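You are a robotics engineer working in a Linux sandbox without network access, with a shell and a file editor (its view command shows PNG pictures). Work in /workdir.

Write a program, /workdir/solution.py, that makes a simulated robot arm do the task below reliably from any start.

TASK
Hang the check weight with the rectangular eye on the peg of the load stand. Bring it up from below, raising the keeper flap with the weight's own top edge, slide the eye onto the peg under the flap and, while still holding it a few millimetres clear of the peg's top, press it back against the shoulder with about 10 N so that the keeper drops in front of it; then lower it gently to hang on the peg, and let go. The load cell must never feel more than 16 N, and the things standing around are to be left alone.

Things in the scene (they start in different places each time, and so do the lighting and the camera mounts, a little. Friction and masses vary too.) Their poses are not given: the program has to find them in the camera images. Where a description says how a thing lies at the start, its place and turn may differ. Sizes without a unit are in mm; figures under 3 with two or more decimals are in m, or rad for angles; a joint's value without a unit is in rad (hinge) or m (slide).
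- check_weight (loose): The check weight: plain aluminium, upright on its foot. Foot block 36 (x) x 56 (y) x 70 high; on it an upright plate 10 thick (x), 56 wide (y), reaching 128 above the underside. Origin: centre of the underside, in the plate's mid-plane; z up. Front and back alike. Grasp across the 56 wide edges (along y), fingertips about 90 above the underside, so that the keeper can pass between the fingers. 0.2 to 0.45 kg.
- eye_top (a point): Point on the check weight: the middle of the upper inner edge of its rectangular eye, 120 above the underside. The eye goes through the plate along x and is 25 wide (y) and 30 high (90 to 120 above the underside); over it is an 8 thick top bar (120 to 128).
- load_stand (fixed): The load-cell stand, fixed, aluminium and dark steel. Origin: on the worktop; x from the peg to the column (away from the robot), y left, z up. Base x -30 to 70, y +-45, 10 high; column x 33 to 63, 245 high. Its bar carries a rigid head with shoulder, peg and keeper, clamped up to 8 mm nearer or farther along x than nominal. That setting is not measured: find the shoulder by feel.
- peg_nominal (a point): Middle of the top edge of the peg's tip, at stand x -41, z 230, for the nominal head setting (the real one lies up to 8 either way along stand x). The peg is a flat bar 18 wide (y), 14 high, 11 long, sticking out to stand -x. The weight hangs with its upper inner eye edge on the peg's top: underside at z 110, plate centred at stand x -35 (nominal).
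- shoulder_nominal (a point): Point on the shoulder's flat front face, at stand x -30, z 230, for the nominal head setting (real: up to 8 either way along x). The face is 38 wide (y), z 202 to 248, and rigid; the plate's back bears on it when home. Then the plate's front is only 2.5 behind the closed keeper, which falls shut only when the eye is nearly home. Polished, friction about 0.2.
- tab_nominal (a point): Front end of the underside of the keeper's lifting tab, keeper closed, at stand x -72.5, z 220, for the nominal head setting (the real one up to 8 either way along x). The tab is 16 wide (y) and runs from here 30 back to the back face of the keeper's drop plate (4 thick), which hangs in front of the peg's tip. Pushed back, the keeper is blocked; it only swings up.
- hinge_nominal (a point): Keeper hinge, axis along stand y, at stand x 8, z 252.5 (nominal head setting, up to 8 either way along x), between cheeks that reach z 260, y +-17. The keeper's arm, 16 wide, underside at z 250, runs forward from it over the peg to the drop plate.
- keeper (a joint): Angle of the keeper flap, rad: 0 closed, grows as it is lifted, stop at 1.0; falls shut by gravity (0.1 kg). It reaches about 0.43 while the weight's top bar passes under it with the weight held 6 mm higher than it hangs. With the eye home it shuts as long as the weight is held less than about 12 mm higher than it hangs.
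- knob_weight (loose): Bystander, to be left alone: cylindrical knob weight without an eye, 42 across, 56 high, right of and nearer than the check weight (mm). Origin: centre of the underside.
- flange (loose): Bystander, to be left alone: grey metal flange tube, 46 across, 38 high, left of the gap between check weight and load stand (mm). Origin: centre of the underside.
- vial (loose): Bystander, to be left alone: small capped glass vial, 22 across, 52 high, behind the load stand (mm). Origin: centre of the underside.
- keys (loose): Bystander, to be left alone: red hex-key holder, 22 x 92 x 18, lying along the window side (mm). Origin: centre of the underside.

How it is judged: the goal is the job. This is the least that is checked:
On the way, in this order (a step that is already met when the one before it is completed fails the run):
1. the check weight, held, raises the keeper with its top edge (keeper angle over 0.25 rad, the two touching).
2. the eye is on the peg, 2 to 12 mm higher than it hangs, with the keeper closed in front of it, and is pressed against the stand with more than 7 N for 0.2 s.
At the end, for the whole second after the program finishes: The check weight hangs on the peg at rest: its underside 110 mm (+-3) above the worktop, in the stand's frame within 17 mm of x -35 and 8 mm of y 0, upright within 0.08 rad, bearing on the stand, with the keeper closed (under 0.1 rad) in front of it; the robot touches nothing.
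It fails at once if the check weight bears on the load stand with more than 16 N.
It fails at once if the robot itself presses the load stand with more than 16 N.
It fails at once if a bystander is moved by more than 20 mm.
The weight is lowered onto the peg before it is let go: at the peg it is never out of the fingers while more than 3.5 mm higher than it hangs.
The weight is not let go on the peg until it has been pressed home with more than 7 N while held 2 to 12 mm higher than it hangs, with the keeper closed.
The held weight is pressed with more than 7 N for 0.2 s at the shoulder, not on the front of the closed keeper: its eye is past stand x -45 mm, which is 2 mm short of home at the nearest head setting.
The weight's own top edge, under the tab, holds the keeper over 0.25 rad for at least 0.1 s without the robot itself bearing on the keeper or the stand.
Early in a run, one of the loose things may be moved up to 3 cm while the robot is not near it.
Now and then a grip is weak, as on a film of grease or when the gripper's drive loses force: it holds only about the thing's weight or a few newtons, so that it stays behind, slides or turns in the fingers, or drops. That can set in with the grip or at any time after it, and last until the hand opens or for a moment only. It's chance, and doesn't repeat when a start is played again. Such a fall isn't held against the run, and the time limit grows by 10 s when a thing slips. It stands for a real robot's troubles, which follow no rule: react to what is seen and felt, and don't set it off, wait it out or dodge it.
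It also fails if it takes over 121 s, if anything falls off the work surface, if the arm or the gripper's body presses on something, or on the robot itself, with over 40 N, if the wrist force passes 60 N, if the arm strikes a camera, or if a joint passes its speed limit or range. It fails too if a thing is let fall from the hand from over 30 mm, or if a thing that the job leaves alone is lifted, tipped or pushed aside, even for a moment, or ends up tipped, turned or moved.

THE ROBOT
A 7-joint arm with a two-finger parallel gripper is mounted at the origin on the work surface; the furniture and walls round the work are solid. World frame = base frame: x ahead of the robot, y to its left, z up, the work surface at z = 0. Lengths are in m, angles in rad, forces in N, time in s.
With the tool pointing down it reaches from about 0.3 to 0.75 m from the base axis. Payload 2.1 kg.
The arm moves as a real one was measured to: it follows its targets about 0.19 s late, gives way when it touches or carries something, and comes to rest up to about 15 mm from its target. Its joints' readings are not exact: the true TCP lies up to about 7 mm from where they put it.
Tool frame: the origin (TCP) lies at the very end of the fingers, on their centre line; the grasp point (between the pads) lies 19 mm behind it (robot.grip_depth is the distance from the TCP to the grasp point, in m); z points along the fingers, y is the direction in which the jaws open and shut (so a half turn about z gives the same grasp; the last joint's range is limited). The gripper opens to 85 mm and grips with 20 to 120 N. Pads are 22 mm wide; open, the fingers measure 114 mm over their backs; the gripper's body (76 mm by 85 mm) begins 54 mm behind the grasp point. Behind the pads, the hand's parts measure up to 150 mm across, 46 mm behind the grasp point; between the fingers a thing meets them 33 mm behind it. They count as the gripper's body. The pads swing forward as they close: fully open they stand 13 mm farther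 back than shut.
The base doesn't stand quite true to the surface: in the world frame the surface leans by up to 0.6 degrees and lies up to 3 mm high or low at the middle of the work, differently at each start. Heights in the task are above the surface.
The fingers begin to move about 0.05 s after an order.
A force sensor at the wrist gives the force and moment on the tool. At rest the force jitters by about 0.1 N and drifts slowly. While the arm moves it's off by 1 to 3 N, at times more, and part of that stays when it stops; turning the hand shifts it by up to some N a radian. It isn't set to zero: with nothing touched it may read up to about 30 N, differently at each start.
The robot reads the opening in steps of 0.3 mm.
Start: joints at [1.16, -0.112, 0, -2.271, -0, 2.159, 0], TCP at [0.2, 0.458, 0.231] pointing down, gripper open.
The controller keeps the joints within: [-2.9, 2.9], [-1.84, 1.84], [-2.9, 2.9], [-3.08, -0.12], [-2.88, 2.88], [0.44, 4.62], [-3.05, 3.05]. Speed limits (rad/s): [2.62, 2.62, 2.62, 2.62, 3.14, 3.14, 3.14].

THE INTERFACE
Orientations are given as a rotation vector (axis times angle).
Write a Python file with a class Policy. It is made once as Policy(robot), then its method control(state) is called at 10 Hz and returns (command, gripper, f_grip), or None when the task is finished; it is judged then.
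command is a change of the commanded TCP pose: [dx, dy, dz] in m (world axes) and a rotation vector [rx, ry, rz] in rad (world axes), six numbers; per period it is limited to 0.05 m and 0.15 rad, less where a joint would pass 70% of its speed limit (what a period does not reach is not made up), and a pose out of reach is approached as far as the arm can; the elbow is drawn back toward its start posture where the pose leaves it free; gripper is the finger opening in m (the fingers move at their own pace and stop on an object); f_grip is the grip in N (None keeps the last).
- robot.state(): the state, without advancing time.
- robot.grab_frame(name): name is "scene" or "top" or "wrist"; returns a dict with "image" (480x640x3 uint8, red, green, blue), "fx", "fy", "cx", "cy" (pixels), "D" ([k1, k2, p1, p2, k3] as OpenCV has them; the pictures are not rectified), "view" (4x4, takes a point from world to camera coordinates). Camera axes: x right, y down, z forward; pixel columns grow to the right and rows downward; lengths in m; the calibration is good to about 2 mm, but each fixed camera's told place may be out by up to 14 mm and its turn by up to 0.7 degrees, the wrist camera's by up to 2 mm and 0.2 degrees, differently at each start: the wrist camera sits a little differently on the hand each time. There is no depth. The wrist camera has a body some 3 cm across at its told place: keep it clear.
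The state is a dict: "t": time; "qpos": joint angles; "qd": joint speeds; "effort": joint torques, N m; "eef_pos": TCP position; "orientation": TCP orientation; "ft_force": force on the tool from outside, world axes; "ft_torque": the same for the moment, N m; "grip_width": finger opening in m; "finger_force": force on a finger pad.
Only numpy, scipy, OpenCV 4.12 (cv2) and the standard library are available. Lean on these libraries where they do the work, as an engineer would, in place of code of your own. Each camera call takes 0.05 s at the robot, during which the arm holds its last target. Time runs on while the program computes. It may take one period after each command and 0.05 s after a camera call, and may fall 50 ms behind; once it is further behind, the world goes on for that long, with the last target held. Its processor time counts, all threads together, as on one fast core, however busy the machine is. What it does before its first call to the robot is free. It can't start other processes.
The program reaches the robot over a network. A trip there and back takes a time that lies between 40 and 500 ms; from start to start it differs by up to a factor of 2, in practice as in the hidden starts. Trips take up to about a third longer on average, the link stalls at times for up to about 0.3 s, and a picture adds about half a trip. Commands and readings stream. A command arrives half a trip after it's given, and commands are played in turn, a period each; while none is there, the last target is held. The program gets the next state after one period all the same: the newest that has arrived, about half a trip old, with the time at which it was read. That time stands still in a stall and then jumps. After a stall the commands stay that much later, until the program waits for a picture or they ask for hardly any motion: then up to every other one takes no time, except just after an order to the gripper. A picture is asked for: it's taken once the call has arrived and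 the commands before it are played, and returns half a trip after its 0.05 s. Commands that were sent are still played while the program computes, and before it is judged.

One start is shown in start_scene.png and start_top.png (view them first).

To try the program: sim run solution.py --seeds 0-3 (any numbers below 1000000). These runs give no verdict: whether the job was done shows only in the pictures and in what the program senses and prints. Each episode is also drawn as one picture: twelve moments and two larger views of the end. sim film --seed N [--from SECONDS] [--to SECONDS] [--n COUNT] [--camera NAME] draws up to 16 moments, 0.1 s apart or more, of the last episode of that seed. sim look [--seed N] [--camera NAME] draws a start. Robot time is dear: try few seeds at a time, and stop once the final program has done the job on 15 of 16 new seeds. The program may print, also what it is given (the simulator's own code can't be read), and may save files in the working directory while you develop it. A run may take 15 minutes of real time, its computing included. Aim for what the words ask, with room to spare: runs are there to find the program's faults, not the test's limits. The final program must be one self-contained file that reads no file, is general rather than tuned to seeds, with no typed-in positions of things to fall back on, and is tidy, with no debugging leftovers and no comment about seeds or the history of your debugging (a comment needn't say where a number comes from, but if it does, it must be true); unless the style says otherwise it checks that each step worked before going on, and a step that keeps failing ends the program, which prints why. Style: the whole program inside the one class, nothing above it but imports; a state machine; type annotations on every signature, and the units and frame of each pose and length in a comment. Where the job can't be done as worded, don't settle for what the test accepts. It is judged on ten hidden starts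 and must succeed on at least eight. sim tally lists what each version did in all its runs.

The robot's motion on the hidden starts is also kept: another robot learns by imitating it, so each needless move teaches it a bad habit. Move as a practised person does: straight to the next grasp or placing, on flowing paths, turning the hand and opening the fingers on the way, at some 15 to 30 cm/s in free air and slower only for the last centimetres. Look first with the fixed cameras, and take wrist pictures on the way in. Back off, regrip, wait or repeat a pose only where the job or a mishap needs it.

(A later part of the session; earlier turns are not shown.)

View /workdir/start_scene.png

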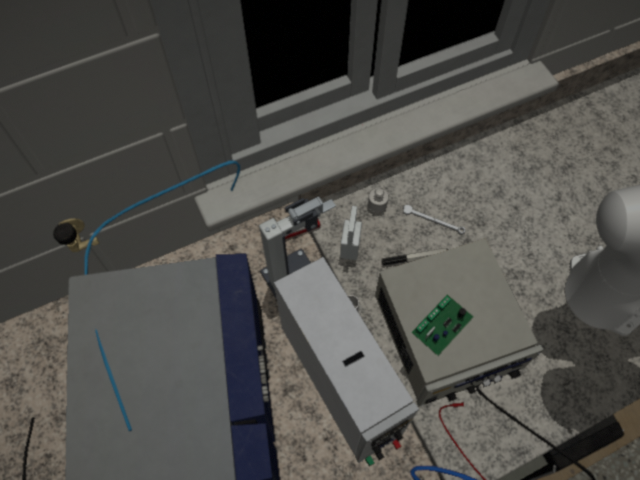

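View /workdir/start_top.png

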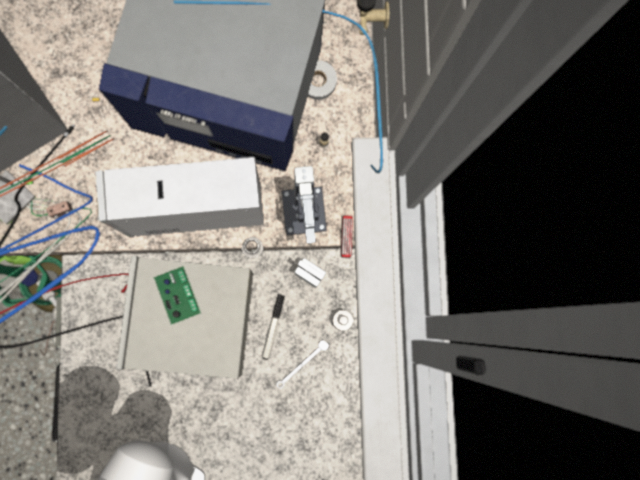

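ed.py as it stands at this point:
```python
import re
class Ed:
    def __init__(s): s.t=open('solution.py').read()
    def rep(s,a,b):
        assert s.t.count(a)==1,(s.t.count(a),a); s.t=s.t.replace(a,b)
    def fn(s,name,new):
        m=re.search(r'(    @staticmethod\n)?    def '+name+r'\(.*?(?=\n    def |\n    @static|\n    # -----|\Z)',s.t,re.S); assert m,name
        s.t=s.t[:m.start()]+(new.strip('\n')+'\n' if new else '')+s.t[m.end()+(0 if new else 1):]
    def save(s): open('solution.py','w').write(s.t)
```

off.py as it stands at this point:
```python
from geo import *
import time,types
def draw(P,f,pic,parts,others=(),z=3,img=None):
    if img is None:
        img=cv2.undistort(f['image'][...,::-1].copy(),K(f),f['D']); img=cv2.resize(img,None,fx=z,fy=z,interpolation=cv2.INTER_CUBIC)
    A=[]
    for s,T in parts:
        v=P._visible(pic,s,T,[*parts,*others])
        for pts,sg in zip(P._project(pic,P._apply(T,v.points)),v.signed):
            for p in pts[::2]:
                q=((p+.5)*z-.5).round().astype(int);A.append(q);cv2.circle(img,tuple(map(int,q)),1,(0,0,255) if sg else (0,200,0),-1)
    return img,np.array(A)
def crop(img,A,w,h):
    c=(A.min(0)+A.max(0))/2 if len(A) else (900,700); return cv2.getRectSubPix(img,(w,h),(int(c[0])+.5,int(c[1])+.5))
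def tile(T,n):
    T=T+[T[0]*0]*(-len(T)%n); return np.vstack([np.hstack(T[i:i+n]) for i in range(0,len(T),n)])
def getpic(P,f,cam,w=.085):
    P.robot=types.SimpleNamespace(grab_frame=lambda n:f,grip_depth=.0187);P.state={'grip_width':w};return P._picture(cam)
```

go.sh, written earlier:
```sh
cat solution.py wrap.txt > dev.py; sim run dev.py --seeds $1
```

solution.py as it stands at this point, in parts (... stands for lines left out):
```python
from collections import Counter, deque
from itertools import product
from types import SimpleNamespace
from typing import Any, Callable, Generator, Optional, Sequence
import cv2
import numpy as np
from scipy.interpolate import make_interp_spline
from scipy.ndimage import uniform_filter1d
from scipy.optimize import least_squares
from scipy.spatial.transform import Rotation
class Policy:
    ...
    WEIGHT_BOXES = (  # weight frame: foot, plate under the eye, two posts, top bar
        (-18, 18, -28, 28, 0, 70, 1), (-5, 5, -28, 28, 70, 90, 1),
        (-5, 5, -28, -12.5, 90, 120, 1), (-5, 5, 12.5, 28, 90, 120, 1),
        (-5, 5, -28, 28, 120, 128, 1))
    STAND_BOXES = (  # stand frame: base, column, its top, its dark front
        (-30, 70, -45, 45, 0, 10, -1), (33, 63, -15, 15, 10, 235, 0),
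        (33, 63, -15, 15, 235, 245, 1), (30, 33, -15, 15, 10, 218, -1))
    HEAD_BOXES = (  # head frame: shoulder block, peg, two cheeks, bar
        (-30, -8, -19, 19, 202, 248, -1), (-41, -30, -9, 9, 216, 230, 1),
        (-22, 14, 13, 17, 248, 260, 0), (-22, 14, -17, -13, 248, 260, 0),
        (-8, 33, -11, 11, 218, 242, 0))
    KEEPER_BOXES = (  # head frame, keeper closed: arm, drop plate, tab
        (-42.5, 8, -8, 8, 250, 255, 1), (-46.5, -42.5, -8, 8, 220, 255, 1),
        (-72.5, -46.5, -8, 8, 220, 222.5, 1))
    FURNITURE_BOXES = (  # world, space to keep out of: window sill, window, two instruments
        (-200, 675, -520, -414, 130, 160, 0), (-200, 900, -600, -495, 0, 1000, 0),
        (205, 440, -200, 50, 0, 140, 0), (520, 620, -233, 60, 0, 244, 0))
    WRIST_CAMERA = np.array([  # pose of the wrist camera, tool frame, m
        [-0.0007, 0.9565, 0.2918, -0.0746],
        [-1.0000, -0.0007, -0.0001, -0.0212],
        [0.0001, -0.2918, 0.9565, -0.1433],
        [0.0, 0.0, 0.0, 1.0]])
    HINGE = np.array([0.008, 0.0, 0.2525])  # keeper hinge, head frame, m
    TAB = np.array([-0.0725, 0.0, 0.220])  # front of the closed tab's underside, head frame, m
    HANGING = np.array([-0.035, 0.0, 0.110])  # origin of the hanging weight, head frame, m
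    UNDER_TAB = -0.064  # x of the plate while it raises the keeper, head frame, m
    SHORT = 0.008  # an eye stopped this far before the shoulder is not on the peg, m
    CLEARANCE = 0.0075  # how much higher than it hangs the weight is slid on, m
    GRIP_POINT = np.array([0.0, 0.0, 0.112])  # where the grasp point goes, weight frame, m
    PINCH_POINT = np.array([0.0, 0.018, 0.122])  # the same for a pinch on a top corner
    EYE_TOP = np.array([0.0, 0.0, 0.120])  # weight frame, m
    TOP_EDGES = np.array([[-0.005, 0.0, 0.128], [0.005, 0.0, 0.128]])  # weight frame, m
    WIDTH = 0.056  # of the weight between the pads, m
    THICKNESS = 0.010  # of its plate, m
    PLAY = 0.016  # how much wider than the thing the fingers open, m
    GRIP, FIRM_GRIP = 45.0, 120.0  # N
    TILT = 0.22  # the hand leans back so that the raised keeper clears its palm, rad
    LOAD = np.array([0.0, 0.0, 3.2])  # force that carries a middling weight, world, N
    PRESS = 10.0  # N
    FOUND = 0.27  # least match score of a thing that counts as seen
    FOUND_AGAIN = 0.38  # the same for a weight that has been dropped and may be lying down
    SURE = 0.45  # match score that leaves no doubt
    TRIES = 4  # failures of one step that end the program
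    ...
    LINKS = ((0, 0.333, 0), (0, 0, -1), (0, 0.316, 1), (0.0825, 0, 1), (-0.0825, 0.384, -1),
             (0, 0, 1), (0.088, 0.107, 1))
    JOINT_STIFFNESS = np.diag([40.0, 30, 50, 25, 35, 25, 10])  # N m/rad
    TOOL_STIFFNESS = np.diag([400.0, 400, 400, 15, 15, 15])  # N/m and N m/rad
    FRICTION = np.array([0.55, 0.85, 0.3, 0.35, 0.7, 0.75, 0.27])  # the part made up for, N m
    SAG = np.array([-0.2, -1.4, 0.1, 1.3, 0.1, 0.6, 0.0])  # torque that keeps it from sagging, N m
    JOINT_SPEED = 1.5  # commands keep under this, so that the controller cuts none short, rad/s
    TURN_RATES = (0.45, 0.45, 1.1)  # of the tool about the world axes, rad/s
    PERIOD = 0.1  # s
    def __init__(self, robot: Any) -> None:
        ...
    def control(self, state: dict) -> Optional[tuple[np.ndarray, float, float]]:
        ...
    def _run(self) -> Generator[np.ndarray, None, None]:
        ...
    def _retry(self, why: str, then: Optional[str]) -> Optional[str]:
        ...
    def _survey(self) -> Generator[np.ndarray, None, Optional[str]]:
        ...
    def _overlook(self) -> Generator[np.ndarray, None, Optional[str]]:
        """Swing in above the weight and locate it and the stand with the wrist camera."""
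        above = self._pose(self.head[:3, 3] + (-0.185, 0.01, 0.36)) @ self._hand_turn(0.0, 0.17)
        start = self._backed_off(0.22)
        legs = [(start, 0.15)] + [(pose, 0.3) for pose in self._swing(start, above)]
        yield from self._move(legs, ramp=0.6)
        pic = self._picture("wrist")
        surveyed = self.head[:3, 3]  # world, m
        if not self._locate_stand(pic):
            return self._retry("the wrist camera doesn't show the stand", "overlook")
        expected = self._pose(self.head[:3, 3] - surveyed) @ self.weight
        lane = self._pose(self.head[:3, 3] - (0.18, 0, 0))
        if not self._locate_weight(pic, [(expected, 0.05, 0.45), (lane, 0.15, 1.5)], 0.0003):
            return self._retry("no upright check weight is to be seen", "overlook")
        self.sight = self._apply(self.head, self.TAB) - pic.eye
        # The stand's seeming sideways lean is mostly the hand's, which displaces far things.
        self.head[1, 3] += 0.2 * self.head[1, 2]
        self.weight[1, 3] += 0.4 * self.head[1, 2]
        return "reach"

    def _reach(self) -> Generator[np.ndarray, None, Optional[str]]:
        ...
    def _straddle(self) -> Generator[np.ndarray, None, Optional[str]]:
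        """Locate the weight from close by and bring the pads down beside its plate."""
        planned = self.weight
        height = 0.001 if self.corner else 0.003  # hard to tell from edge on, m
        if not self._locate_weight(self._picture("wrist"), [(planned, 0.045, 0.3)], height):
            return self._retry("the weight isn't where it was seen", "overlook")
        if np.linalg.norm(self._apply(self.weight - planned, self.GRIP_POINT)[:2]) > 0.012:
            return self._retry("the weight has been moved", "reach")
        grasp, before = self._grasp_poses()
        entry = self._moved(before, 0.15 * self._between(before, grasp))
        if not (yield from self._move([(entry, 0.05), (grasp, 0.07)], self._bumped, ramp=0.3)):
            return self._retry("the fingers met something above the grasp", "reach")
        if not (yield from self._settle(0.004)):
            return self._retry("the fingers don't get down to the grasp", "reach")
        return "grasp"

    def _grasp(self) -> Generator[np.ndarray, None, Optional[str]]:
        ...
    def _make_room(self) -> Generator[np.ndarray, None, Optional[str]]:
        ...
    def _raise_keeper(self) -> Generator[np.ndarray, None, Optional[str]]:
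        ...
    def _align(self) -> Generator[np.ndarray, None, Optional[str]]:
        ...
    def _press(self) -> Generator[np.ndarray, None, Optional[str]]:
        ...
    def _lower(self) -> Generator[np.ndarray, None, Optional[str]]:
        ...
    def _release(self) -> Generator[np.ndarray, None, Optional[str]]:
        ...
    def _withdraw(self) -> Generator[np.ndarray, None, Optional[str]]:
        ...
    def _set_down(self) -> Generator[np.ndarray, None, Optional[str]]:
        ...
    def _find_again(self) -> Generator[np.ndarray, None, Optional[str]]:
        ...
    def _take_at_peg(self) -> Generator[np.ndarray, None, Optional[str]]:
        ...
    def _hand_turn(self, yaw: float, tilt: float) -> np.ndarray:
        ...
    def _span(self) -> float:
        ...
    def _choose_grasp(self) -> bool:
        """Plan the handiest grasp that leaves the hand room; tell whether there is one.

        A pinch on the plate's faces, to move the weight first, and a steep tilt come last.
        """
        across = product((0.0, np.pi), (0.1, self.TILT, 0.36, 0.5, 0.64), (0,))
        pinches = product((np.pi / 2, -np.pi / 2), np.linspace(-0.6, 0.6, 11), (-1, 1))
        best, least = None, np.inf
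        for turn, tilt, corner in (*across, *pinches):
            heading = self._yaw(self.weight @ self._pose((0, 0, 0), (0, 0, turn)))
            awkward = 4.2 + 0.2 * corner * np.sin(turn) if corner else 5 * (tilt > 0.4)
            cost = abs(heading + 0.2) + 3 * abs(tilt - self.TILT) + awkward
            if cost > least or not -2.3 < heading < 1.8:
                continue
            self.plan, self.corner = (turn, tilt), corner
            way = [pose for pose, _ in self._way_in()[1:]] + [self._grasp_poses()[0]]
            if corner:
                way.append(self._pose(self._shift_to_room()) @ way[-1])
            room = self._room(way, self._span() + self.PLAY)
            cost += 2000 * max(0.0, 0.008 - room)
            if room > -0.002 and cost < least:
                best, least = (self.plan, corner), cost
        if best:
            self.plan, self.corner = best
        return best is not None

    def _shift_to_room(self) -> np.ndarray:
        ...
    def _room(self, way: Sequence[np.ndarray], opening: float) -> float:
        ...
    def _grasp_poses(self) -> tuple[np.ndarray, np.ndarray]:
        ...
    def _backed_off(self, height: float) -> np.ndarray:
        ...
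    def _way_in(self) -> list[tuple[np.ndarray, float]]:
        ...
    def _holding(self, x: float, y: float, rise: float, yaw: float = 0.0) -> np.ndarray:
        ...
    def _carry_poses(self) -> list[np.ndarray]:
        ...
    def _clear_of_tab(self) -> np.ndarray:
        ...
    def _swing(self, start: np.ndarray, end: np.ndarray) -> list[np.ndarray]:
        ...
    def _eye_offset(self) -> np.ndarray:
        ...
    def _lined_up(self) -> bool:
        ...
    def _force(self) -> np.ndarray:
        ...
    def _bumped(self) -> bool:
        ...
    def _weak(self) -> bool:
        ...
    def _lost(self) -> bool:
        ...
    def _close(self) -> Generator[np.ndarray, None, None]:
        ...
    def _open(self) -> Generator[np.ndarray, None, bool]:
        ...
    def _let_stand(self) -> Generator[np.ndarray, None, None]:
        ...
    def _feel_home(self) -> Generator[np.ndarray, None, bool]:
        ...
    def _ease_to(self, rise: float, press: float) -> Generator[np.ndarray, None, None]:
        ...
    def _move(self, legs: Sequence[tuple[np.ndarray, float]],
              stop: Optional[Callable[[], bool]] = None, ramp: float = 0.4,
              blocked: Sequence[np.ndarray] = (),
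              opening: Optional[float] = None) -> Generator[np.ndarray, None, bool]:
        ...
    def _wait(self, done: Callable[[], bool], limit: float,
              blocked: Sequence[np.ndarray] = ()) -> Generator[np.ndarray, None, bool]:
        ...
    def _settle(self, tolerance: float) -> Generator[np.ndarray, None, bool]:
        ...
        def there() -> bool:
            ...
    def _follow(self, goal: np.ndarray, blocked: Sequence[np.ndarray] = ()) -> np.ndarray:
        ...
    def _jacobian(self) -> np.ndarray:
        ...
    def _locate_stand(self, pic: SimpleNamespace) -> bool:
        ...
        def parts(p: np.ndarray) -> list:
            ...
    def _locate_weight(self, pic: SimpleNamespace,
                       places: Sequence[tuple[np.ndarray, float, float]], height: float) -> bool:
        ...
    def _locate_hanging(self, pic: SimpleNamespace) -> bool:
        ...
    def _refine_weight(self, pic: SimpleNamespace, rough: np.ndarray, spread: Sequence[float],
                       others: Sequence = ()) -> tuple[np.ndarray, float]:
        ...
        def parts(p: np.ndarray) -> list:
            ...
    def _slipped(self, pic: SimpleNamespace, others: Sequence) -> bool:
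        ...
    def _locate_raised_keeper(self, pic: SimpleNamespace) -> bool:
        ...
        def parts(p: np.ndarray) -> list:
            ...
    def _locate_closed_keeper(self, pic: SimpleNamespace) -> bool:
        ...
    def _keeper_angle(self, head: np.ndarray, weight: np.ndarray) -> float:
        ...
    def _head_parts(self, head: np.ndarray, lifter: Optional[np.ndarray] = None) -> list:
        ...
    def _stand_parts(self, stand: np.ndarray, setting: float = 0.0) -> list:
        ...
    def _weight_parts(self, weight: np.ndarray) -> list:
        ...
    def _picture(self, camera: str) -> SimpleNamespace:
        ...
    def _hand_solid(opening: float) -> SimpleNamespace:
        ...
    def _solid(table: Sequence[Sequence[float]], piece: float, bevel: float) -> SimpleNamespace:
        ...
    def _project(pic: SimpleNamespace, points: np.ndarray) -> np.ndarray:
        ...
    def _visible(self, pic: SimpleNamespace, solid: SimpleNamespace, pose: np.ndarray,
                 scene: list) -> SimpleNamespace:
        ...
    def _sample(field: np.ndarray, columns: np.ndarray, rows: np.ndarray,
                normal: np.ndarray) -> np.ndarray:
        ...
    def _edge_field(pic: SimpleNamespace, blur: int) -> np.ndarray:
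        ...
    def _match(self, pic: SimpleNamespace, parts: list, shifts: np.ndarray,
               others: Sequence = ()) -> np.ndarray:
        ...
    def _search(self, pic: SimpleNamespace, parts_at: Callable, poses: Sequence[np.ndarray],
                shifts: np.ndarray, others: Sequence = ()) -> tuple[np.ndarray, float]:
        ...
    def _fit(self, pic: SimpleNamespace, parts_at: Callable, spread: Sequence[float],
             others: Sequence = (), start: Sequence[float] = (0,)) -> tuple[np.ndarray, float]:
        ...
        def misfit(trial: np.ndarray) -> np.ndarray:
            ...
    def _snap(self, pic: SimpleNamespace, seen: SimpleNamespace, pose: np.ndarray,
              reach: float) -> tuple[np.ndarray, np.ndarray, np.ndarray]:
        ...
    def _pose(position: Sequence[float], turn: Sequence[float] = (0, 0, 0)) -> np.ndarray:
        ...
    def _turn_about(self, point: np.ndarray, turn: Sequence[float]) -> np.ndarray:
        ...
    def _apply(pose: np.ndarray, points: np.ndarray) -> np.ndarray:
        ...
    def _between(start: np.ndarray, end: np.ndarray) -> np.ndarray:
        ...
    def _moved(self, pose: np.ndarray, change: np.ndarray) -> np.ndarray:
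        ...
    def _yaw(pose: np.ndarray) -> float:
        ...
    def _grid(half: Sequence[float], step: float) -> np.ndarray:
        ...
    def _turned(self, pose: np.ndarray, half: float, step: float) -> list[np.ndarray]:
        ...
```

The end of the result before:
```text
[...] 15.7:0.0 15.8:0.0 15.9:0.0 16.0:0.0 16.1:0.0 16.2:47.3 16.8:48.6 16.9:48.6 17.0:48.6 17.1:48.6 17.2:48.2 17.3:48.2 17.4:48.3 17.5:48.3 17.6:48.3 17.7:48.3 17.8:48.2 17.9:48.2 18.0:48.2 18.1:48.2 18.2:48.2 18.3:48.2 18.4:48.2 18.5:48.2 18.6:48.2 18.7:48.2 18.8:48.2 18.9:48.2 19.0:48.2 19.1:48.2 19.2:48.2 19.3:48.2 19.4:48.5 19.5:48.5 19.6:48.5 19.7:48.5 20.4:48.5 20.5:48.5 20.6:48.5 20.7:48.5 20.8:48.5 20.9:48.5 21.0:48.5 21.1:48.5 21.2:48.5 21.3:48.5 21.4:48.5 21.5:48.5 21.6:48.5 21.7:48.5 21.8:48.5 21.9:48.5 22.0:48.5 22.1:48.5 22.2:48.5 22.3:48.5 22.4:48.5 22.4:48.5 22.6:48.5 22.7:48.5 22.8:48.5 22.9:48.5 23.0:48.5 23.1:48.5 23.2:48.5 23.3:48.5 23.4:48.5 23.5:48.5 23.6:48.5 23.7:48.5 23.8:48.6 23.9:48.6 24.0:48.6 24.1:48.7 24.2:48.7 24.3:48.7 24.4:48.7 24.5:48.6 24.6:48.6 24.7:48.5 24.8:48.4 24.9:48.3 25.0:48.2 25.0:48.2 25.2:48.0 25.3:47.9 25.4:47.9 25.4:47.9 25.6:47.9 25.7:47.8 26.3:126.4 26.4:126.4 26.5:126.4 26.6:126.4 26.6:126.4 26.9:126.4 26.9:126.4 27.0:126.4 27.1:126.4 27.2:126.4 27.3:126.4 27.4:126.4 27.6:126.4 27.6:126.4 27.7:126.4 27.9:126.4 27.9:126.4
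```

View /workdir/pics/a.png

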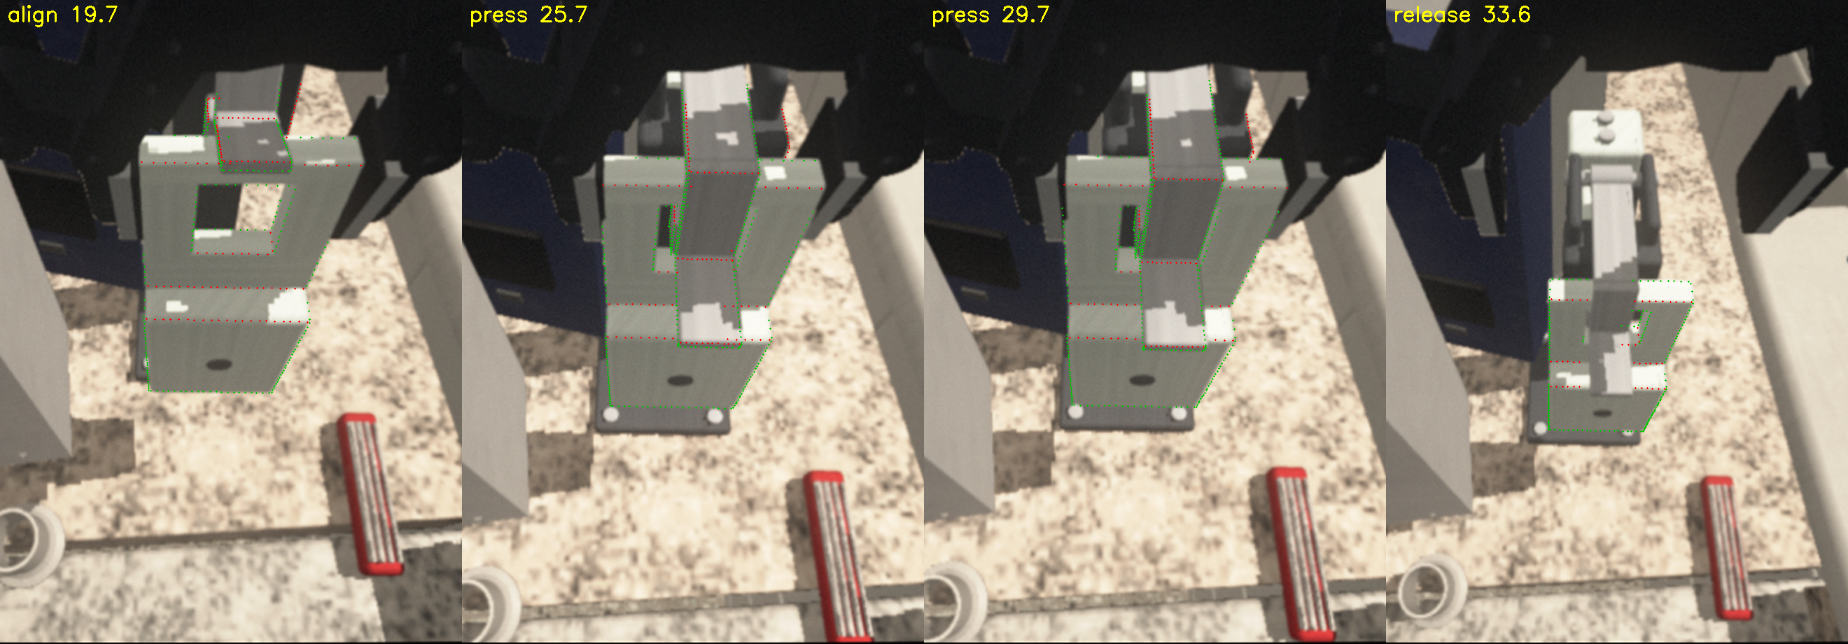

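```bash
cd /workdir && cat > e16.py <<'EOF'
from ed import *
e=Ed()
e.rep('''        if not self._locate_weight(self._picture("wrist"), [(planned, 0.045, 0.3)], height):
''','''        places = [(planned, 0.045, 0.3), (planned, 0.006, 0.0)]
        if not self._locate_weight(self._picture("wrist"), places, height):
''')
e.rep("yield from self._move(legs, ramp=0.6)","yield from self._move(legs, ramp=0.6, opening=self.WIDTH + self.PLAY)")
e.save()
EOF
python3 e16.py; awk 'length>100{print FNR": "$0}' solution.py
python3 - <<'EOF'
import sys;sys.path.insert(0,'/workdir')
from off import *
from solution import Policy
P=Policy(None);L,F=pickle.load(open('/workdir/data/r3408.pkl','rb'))
f=F[2];pic=getpic(P,f,'wrist',f['st']['grip_width']);P.head=f['head'];w=f['weight']
print(P._locate_weight(pic,[(w,.045,.3),(w,.006,0.)],.001),P.weight[:3,3],P._yaw(P.weight),F[5]['weight'][:3,3])
EOF
sim run solution.py --seeds 300-307
```

```text
True [ 0.4462 -0.3934 -0.0004] -0.3124117456569905 [ 0.4465 -0.3946 -0.0012]
seed 300: ran (23.38 s, 0.38 s of it while the program computed)
  peaks (forces smoothed over 0.04 s; joint_speed as a share of its limit): {'wrist_N': 10.73, 'joint_speed': 0.22}
  printed:
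    The weight hangs on the peg behind the keeper.
seed 301: ran (24.65 s, 0.31 s of it while the program computed)
  peaks (forces smoothed over 0.04 s; joint_speed as a share of its limit): {'wrist_N': 11.28, 'joint_speed': 0.25}
  printed:
    The weight hangs on the peg behind the keeper.
seed 302: ran (32.06 s, 0.89 s of it while the program computed)
  peaks (forces smoothed over 0.04 s; joint_speed as a share of its limit): {'wrist_N': 12.09, 'joint_speed': 0.48}
  printed:
    Going to 'reach': the weight stood too close to something for its grasp.
    The weight hangs on the peg behind the keeper.
seed 303: ran (24.9 s, 0.4 s of it while the program computed)
  peaks (forces smoothed over 0.04 s; joint_speed as a share of its limit): {'wrist_N': 11.07, 'joint_speed': 0.51}
  printed:
    The weight hangs on the peg behind the keeper.
seed 304: ran (24.23 s, 0.37 s of it while the program computed)
  peaks (forces smoothed over 0.04 s; joint_speed as a share of its limit): {'wrist_N': 9.87, 'joint_speed': 0.23}
  printed:
    The weight hangs on the peg behind the keeper.
seed 305: ran (23.82 s, 0.33 s of it while the program computed)
  peaks (forces smoothed over 0.04 s; joint_speed as a share of its limit): {'wrist_N': 11.19, 'joint_speed': 0.2}
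  printed:
    The weight hangs on the peg behind the keeper.
seed 306: ran (26.94 s, 0.52 s of it while the program computed)
  peaks (forces smoothed over 0.04 s; joint_speed as a share of its limit): {'wrist_N': 11.61, 'joint_speed': 0.37}
  printed:
    Going to 'grasp': the grip is weak.
    The weight hangs on the peg behind the keeper.
seed 307: ran (30.68 s, 0.38 s of it while the program computed)
  peaks (forces smoothed over 0.04 s; joint_speed as a share of its limit): {'wrist_N': 10.48, 'joint_speed': 0.53}
  printed:
    Going to 'reach': the weight has been moved.
    Going to 'reach': the weight stood too close to something for its grasp.
    The weight hangs on the peg behind the keeper.
seed 300 drawn, picture: /workdir/pics/film_63_300.png
seed 301 drawn, picture: /workdir/pics/film_63_301.png
seed 302 drawn, picture: /workdir/pics/film_63_302.png
seed 303 drawn, picture: /workdir/pics/film_63_303.png
seed 304 drawn, picture: /workdir/pics/film_63_304.png
seed 305 drawn, picture: /workdir/pics/film_63_305.png
seed 306 drawn, picture: /workdir/pics/film_63_306.png
seed 307 drawn, picture: /workdir/pics/film_63_307.png
8 run
```

```bash
cd /workdir && sim tally | tail -4; ls pics | grep -E '_3[01][0-9]\.png'
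```

```text
version 11, solution.py: 8 runs, on seeds 200-207; peak wrist force 12 N, highest fall 0 mm, largest shift of a thing to be left alone 0 mm
version 12, dev.py: 1 runs, on seeds 204; peak wrist force 1 N, highest fall 0 mm, largest shift of a thing to be left alone 0 mm
version 13, dev.py: 3 runs, on seeds 4,204,206; peak wrist force 11 N, highest fall 0 mm, largest shift of a thing to be left alone 0 mm
version 14, solution.py as it stands: 8 runs, on seeds 300-307; peak wrist force 12 N, highest fall 0 mm, largest shift of a thing to be left alone 0 mm
film_63_300.png
film_63_301.png
film_63_302.png
film_63_303.png
film_63_304.png
film_63_305.png
film_63_306.png
film_63_307.png
```

```bash
cd /workdir && sim run solution.py --seeds 308-315; sim tally | tail -1; python3 - <<'EOF'
import cv2,glob,numpy as np
T=[]
for s in range(300,316):
    a=cv2.imread(sorted(glob.glob(f'/workdir/pics/film_*_{s}.png'))[-1])[775:1075,140:400]
    a=cv2.resize(a,None,fx=1.3,fy=1.3);cv2.putText(a,str(s),(5,25),0,.8,(0,255,255),2);T.append(a)
cv2.imwrite('/workdir/pics/ends.png',np.vstack([np.hstack(T[i:i+4]) for i in range(0,16,4)]))
EOF
```

View /workdir/pics/ends.png

```text
seed 308: ran (40.32 s, 0.49 s of it while the program computed)
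  peaks (forces smoothed over 0.04 s; joint_speed as a share of its limit): {'wrist_N': 41.08, 'joint_speed': 0.42}
  printed:
    Going to 'withdraw': something was in the way to the tab.
    Going to 'set_down': the grip has lost its force.
    Going to 'grasp': the grip is weak.
    Going to 'withdraw': something was in the way to the tab.
    Going to 'set_down': the grip has lost its force.
    Going to 'overlook': the hand met something on its way to the weight.
    Going to 'withdraw': something was in the way to the tab.
    Stopping: something was in the way to the tab.
seed 309: ran (31.34 s, 0.38 s of it while the program computed)
  peaks (forces smoothed over 0.04 s; joint_speed as a share of its limit): {'wrist_N': 10.43, 'joint_speed': 0.53}
  printed:
    Going to 'reach': the weight stood too close to something for its grasp.
    Going to 'reach': the weight has been moved.
    The weight hangs on the peg behind the keeper.
seed 310: ran (34.31 s, 0.42 s of it while the program computed)
  peaks (forces smoothed over 0.04 s; joint_speed as a share of its limit): {'wrist_N': 11.24, 'joint_speed': 0.55}
  printed:
    Going to 'reach': the weight stood too close to something for its grasp.
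    Going to 'press': the grip gave way under the press.
    The weight hangs on the peg behind the keeper.
seed 311: ran (25.07 s, 0.4 s of it while the program computed)
  peaks (forces smoothed over 0.04 s; joint_speed as a share of its limit): {'wrist_N': 10.55, 'joint_speed': 0.33}
  printed:
    The weight hangs on the peg behind the keeper.
seed 312: ran (26.24 s, 0.47 s of it while the program computed)
  peaks (forces smoothed over 0.04 s; joint_speed as a share of its limit): {'wrist_N': 11.92, 'joint_speed': 0.44}
  printed:
    Going to 'withdraw': something was in the way to the tab.
    The weight hangs on the peg behind the keeper.
seed 313: ran (25.52 s, 0.37 s of it while the program computed)
  peaks (forces smoothed over 0.04 s; joint_speed as a share of its limit): {'wrist_N': 11.4, 'joint_speed': 0.39}
  printed:
    The weight hangs on the peg behind the keeper.
seed 314: ran (31.4 s, 0.37 s of it while the program computed)
  peaks (forces smoothed over 0.04 s; joint_speed as a share of its limit): {'wrist_N': 10.71, 'joint_speed': 0.5}
  printed:
    Going to 'reach': the weight stood too close to something for its grasp.
    The weight hangs on the peg behind the keeper.
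seed 315: ran (22.86 s, 0.36 s of it while the program computed)
  peaks (forces smoothed over 0.04 s; joint_speed as a share of its limit): {'wrist_N': 10.36, 'joint_speed': 0.2}
  printed:
    The weight hangs on the peg behind the keeper.
seed 308 drawn, picture: /workdir/pics/film_71_308.png
seed 309 drawn, picture: /workdir/pics/film_71_309.png
seed 310 drawn, picture: /workdir/pics/film_71_310.png
seed 311 drawn, picture: /workdir/pics/film_71_311.png
seed 312 drawn, picture: /workdir/pics/film_71_312.png
seed 313 drawn, picture: /workdir/pics/film_71_313.png
seed 314 drawn, picture: /workdir/pics/film_71_314.png
seed 315 drawn, picture: /workdir/pics/film_71_315.png
8 run
version 14, solution.py as it stands: 16 runs, on seeds 300-315; peak wrist force 41 N, highest fall 32 mm, largest shift of a thing to be left alone 0 mm
```

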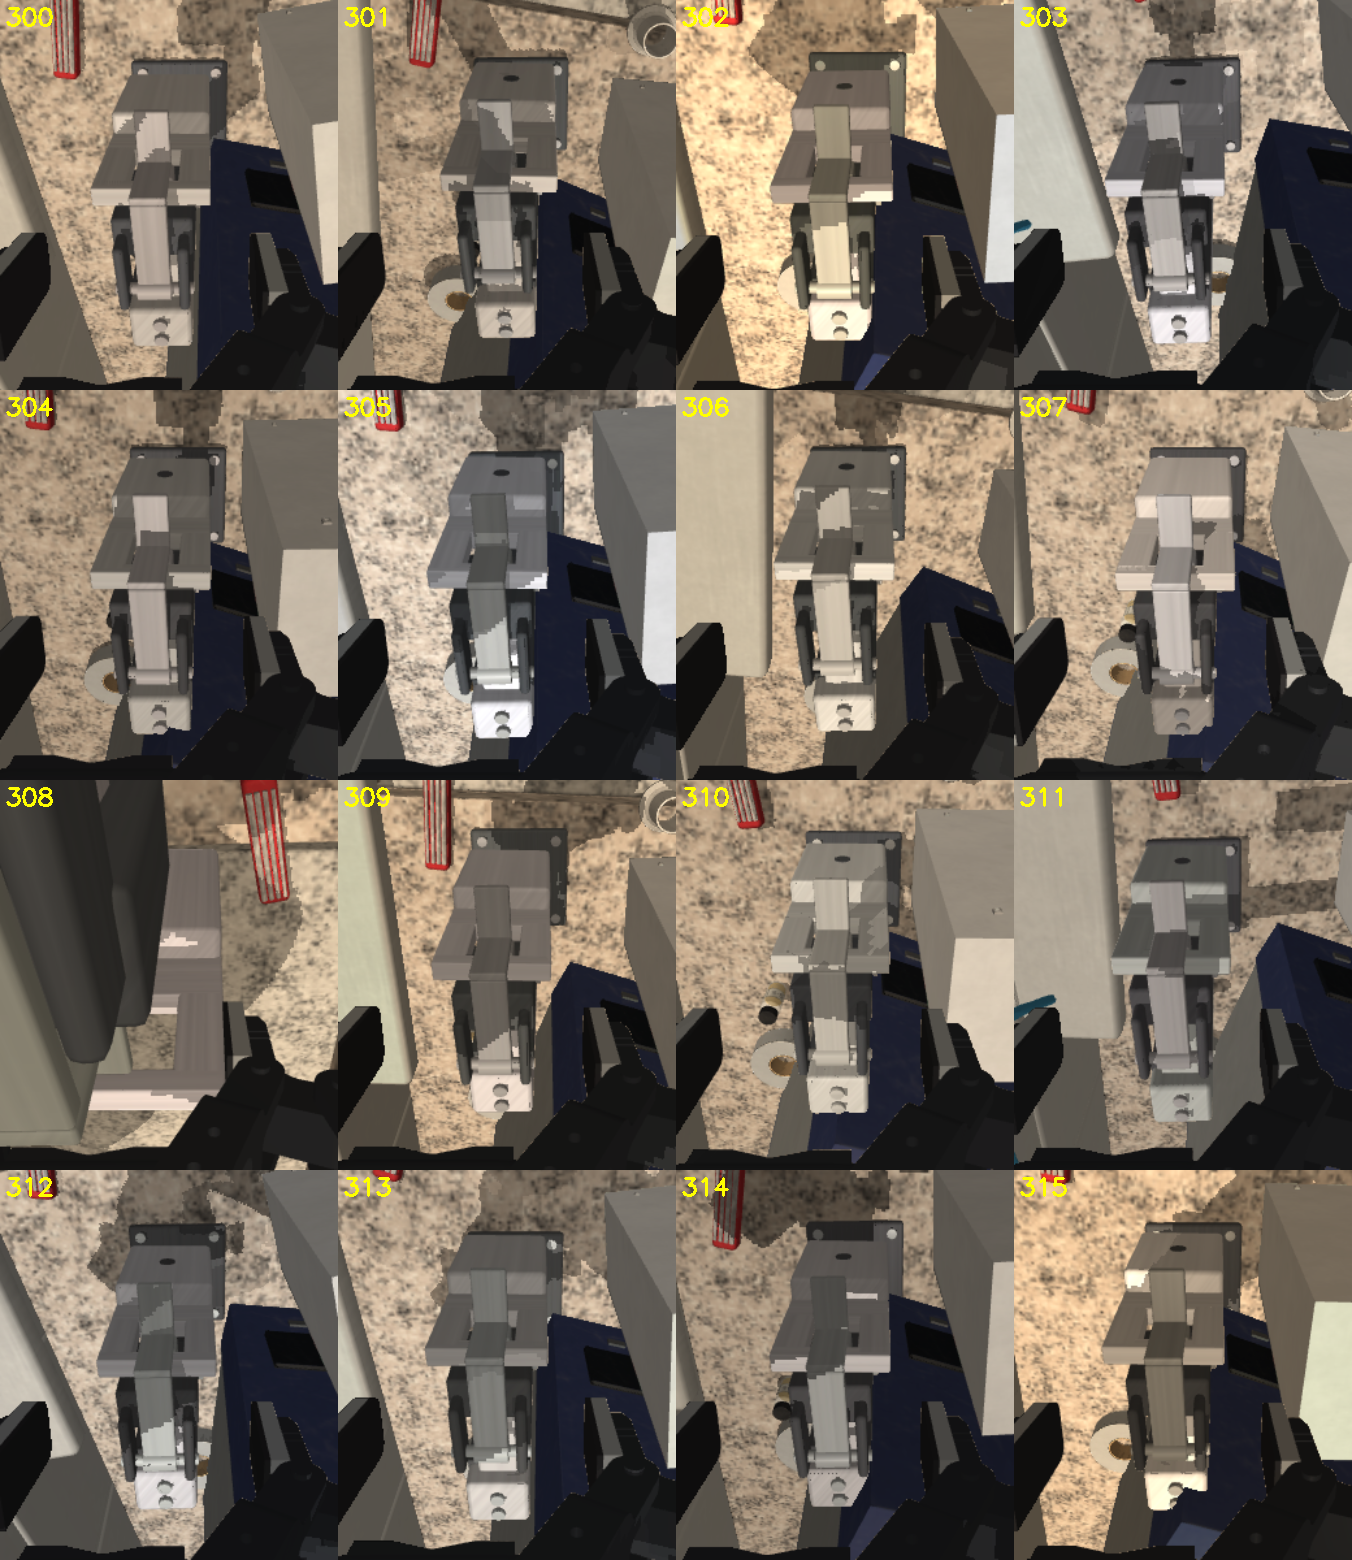

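View /workdir/pics/film_71_308.png

```bash
cd /workdir && sim film --seed 308 --from 4 --to 16 --n 16 --camera wrist; sim film --seed 312 --from 9.5 --to 15.5 --n 16 --camera wrist
```

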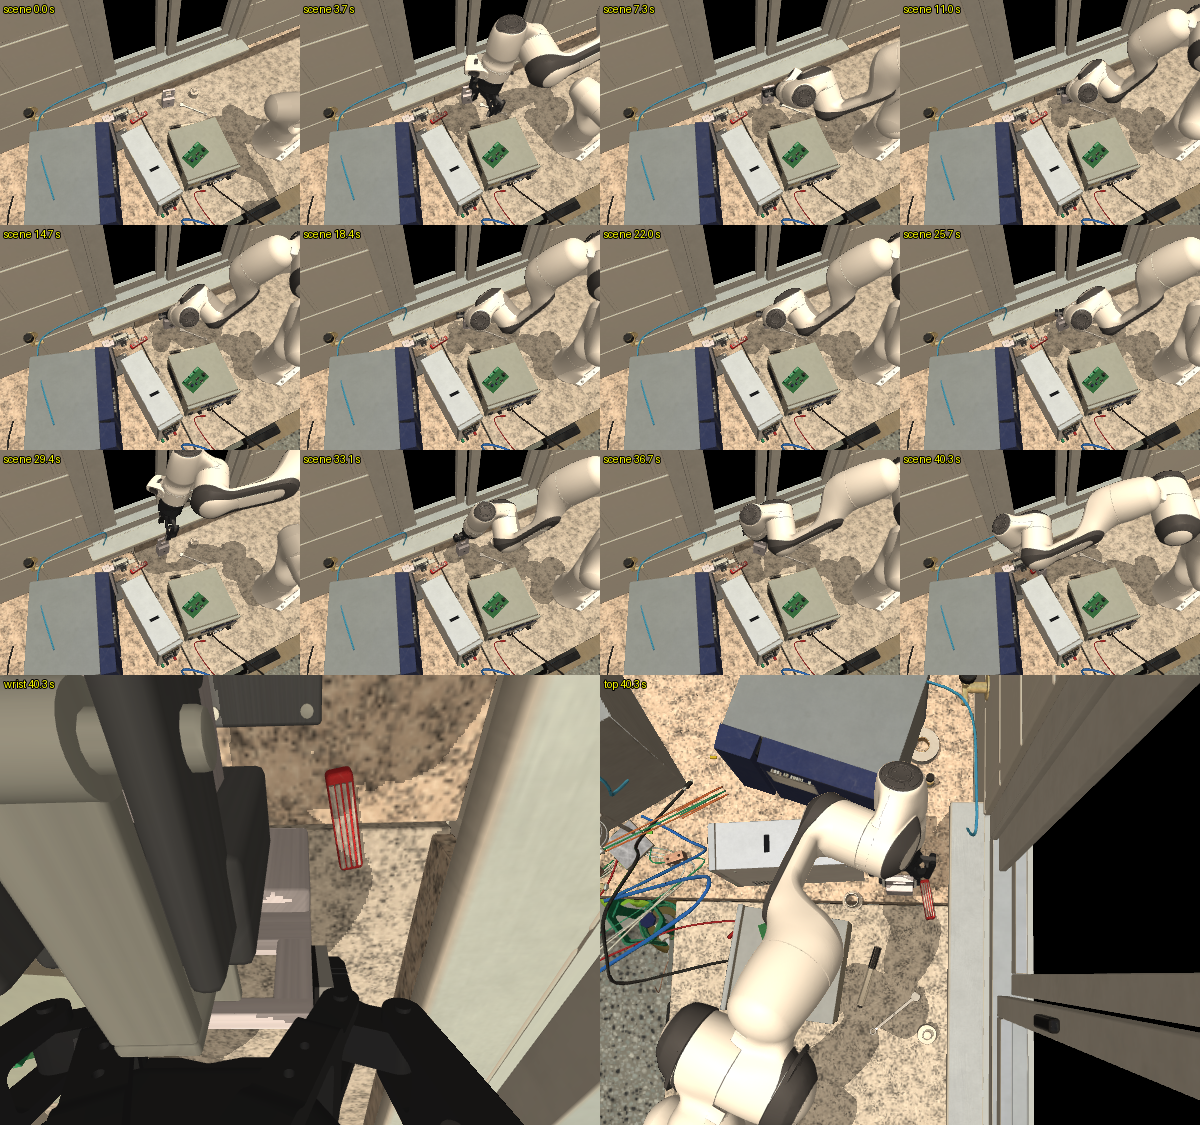

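```text
picture: /workdir/pics/part_0_308.png
picture: /workdir/pics/part_1_312.png
```

View /workdir/pics/part_1_312.png

```bash
cd /workdir && cp solution.py sol_v14.py && cat > e17.py <<'EOF'
from ed import *
e=Ed()
e.rep('''        if best:
            self.plan, self.corner = best
        return best is not None
''','''        if best is None:
            return False
        turn, tilt, self.corner = best
        if not self.corner:  # front and back are alike: the side facing the hand is the front
            self.weight, turn = self.weight @ self._pose((0, 0, 0), (0, 0, turn)), 0.0
        self.plan = (turn, tilt)
        return True
''')
e.rep("best, least = (self.plan, corner), cost","best, least = (turn, tilt, corner), cost")
e.save()
EOF
python3 e17.py; sh go.sh 308,312
```

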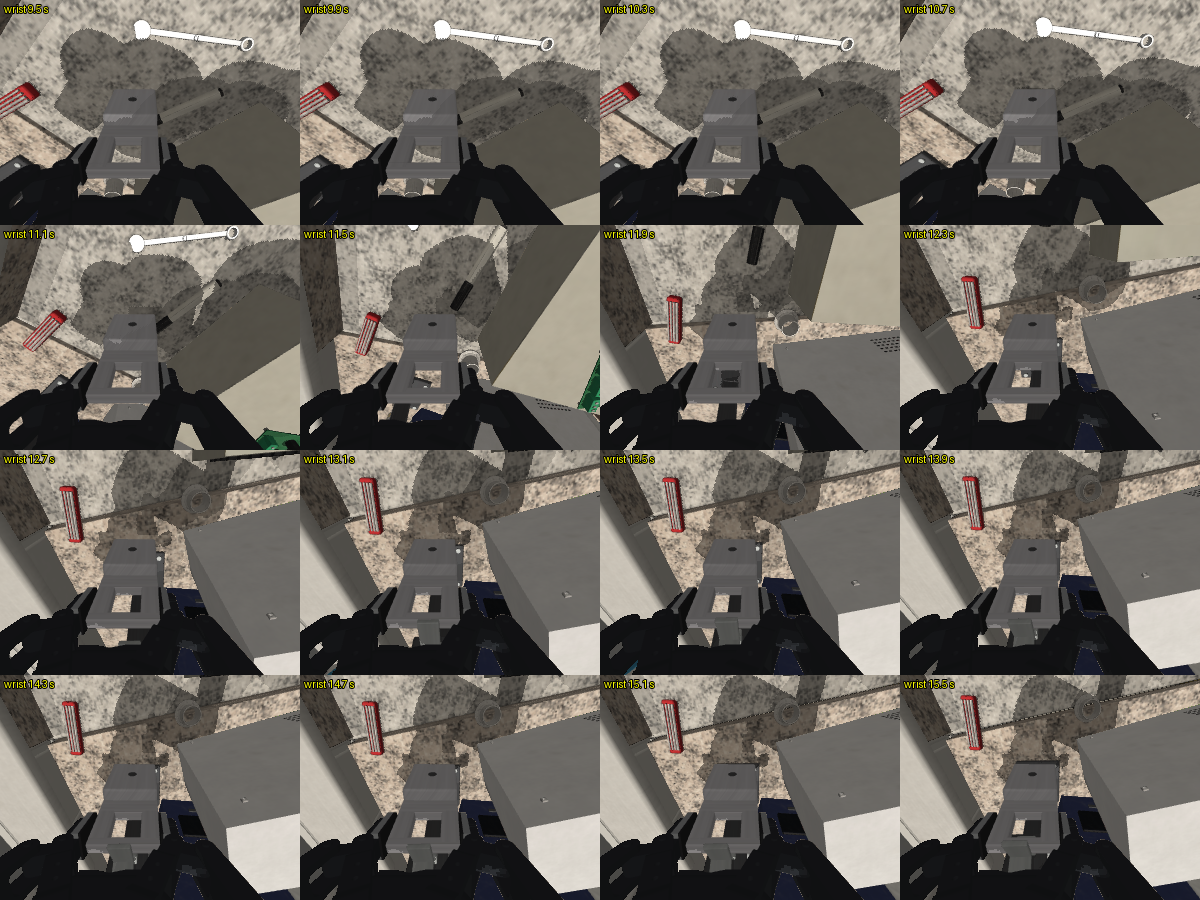

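```text
seed 308: ran (31.68 s, 0.6 s of it while the program computed)
  peaks (forces smoothed over 0.04 s; joint_speed as a share of its limit): {'wrist_N': 10.53, 'joint_speed': 0.69}
  printed:
    Going to 'withdraw': something was in the way to the tab.
    Going to 'withdraw': the keeper isn't lying on the weight's top edge.
    The weight hangs on the peg behind the keeper.
    9330 head [ 582.3 -307.4    1.6] 0.01 set 4.1 W [ 311.1 -410.9   -0.4] -1.77 plan 0.00 0.64 lean [ 1.4 17.1]
    survey@0.7 | overlook@4.0[0.58, 0.64] | reach@7.7 | straddle@9.7[0.63] | grasp@10.6[0.58] | raise_keeper@11.3 | withdraw@11.7 | raise_keeper@16.0 | align@16.6[0.58, '1.1px', 0.22] eye[-31.7   0.6   6.1] F[-0.1 -0.  -0.1] | withdraw@17.6 | raise_keeper@19.9 | align@21.2[0.57, '0.9px', 0.48] eye[-21.2   0.6   8.8] F[-0.1 -0.3 -0.1] | press@25.0[0.63, '0.7px', 0.37] eye[0.  1.3 4.8] F[-9.8  0.4  2.4] | lower@28.3 eye[-0.2  1.9 -3.4] F[-3.5  0.1  5.1] | release@29.8[0.64]
seed 312: ran (25.43 s, 0.98 s of it while the program computed)
  peaks (forces smoothed over 0.04 s; joint_speed as a share of its limit): {'wrist_N': 10.98, 'joint_speed': 0.44}
  printed:
    The weight hangs on the peg behind the keeper.
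    3834 head [ 586.9 -318.9    3.1] -0.18 set 7.1 W [ 328.9 -295.7    0.6] 0.86 plan 0.00 0.22 lean [ 4.1 12.8]
    survey@0.8 | overlook@4.1[0.58, 0.44, 0.44] | reach@7.0 | straddle@9.0[0.56] | grasp@10.1[0.53] | raise_keeper@13.7 | align@15.6[0.47, '0.4px', 0.39] eye[-20.4   0.9   7.6] F[0.6 0.1 0.1] | press@20.0[0.52, '0.5px', 0.43] eye[-0.1  0.8  6.5] F[-10.    0.3   2.1] | lower@21.8 eye[-0.7 -1.7 -1.6] F[-2.   0.4  2.7] | release@23.4[0.51]
seed 308 drawn, picture: /workdir/pics/film_73_308.png
seed 312 drawn, picture: /workdir/pics/film_73_312.png
2 run
```

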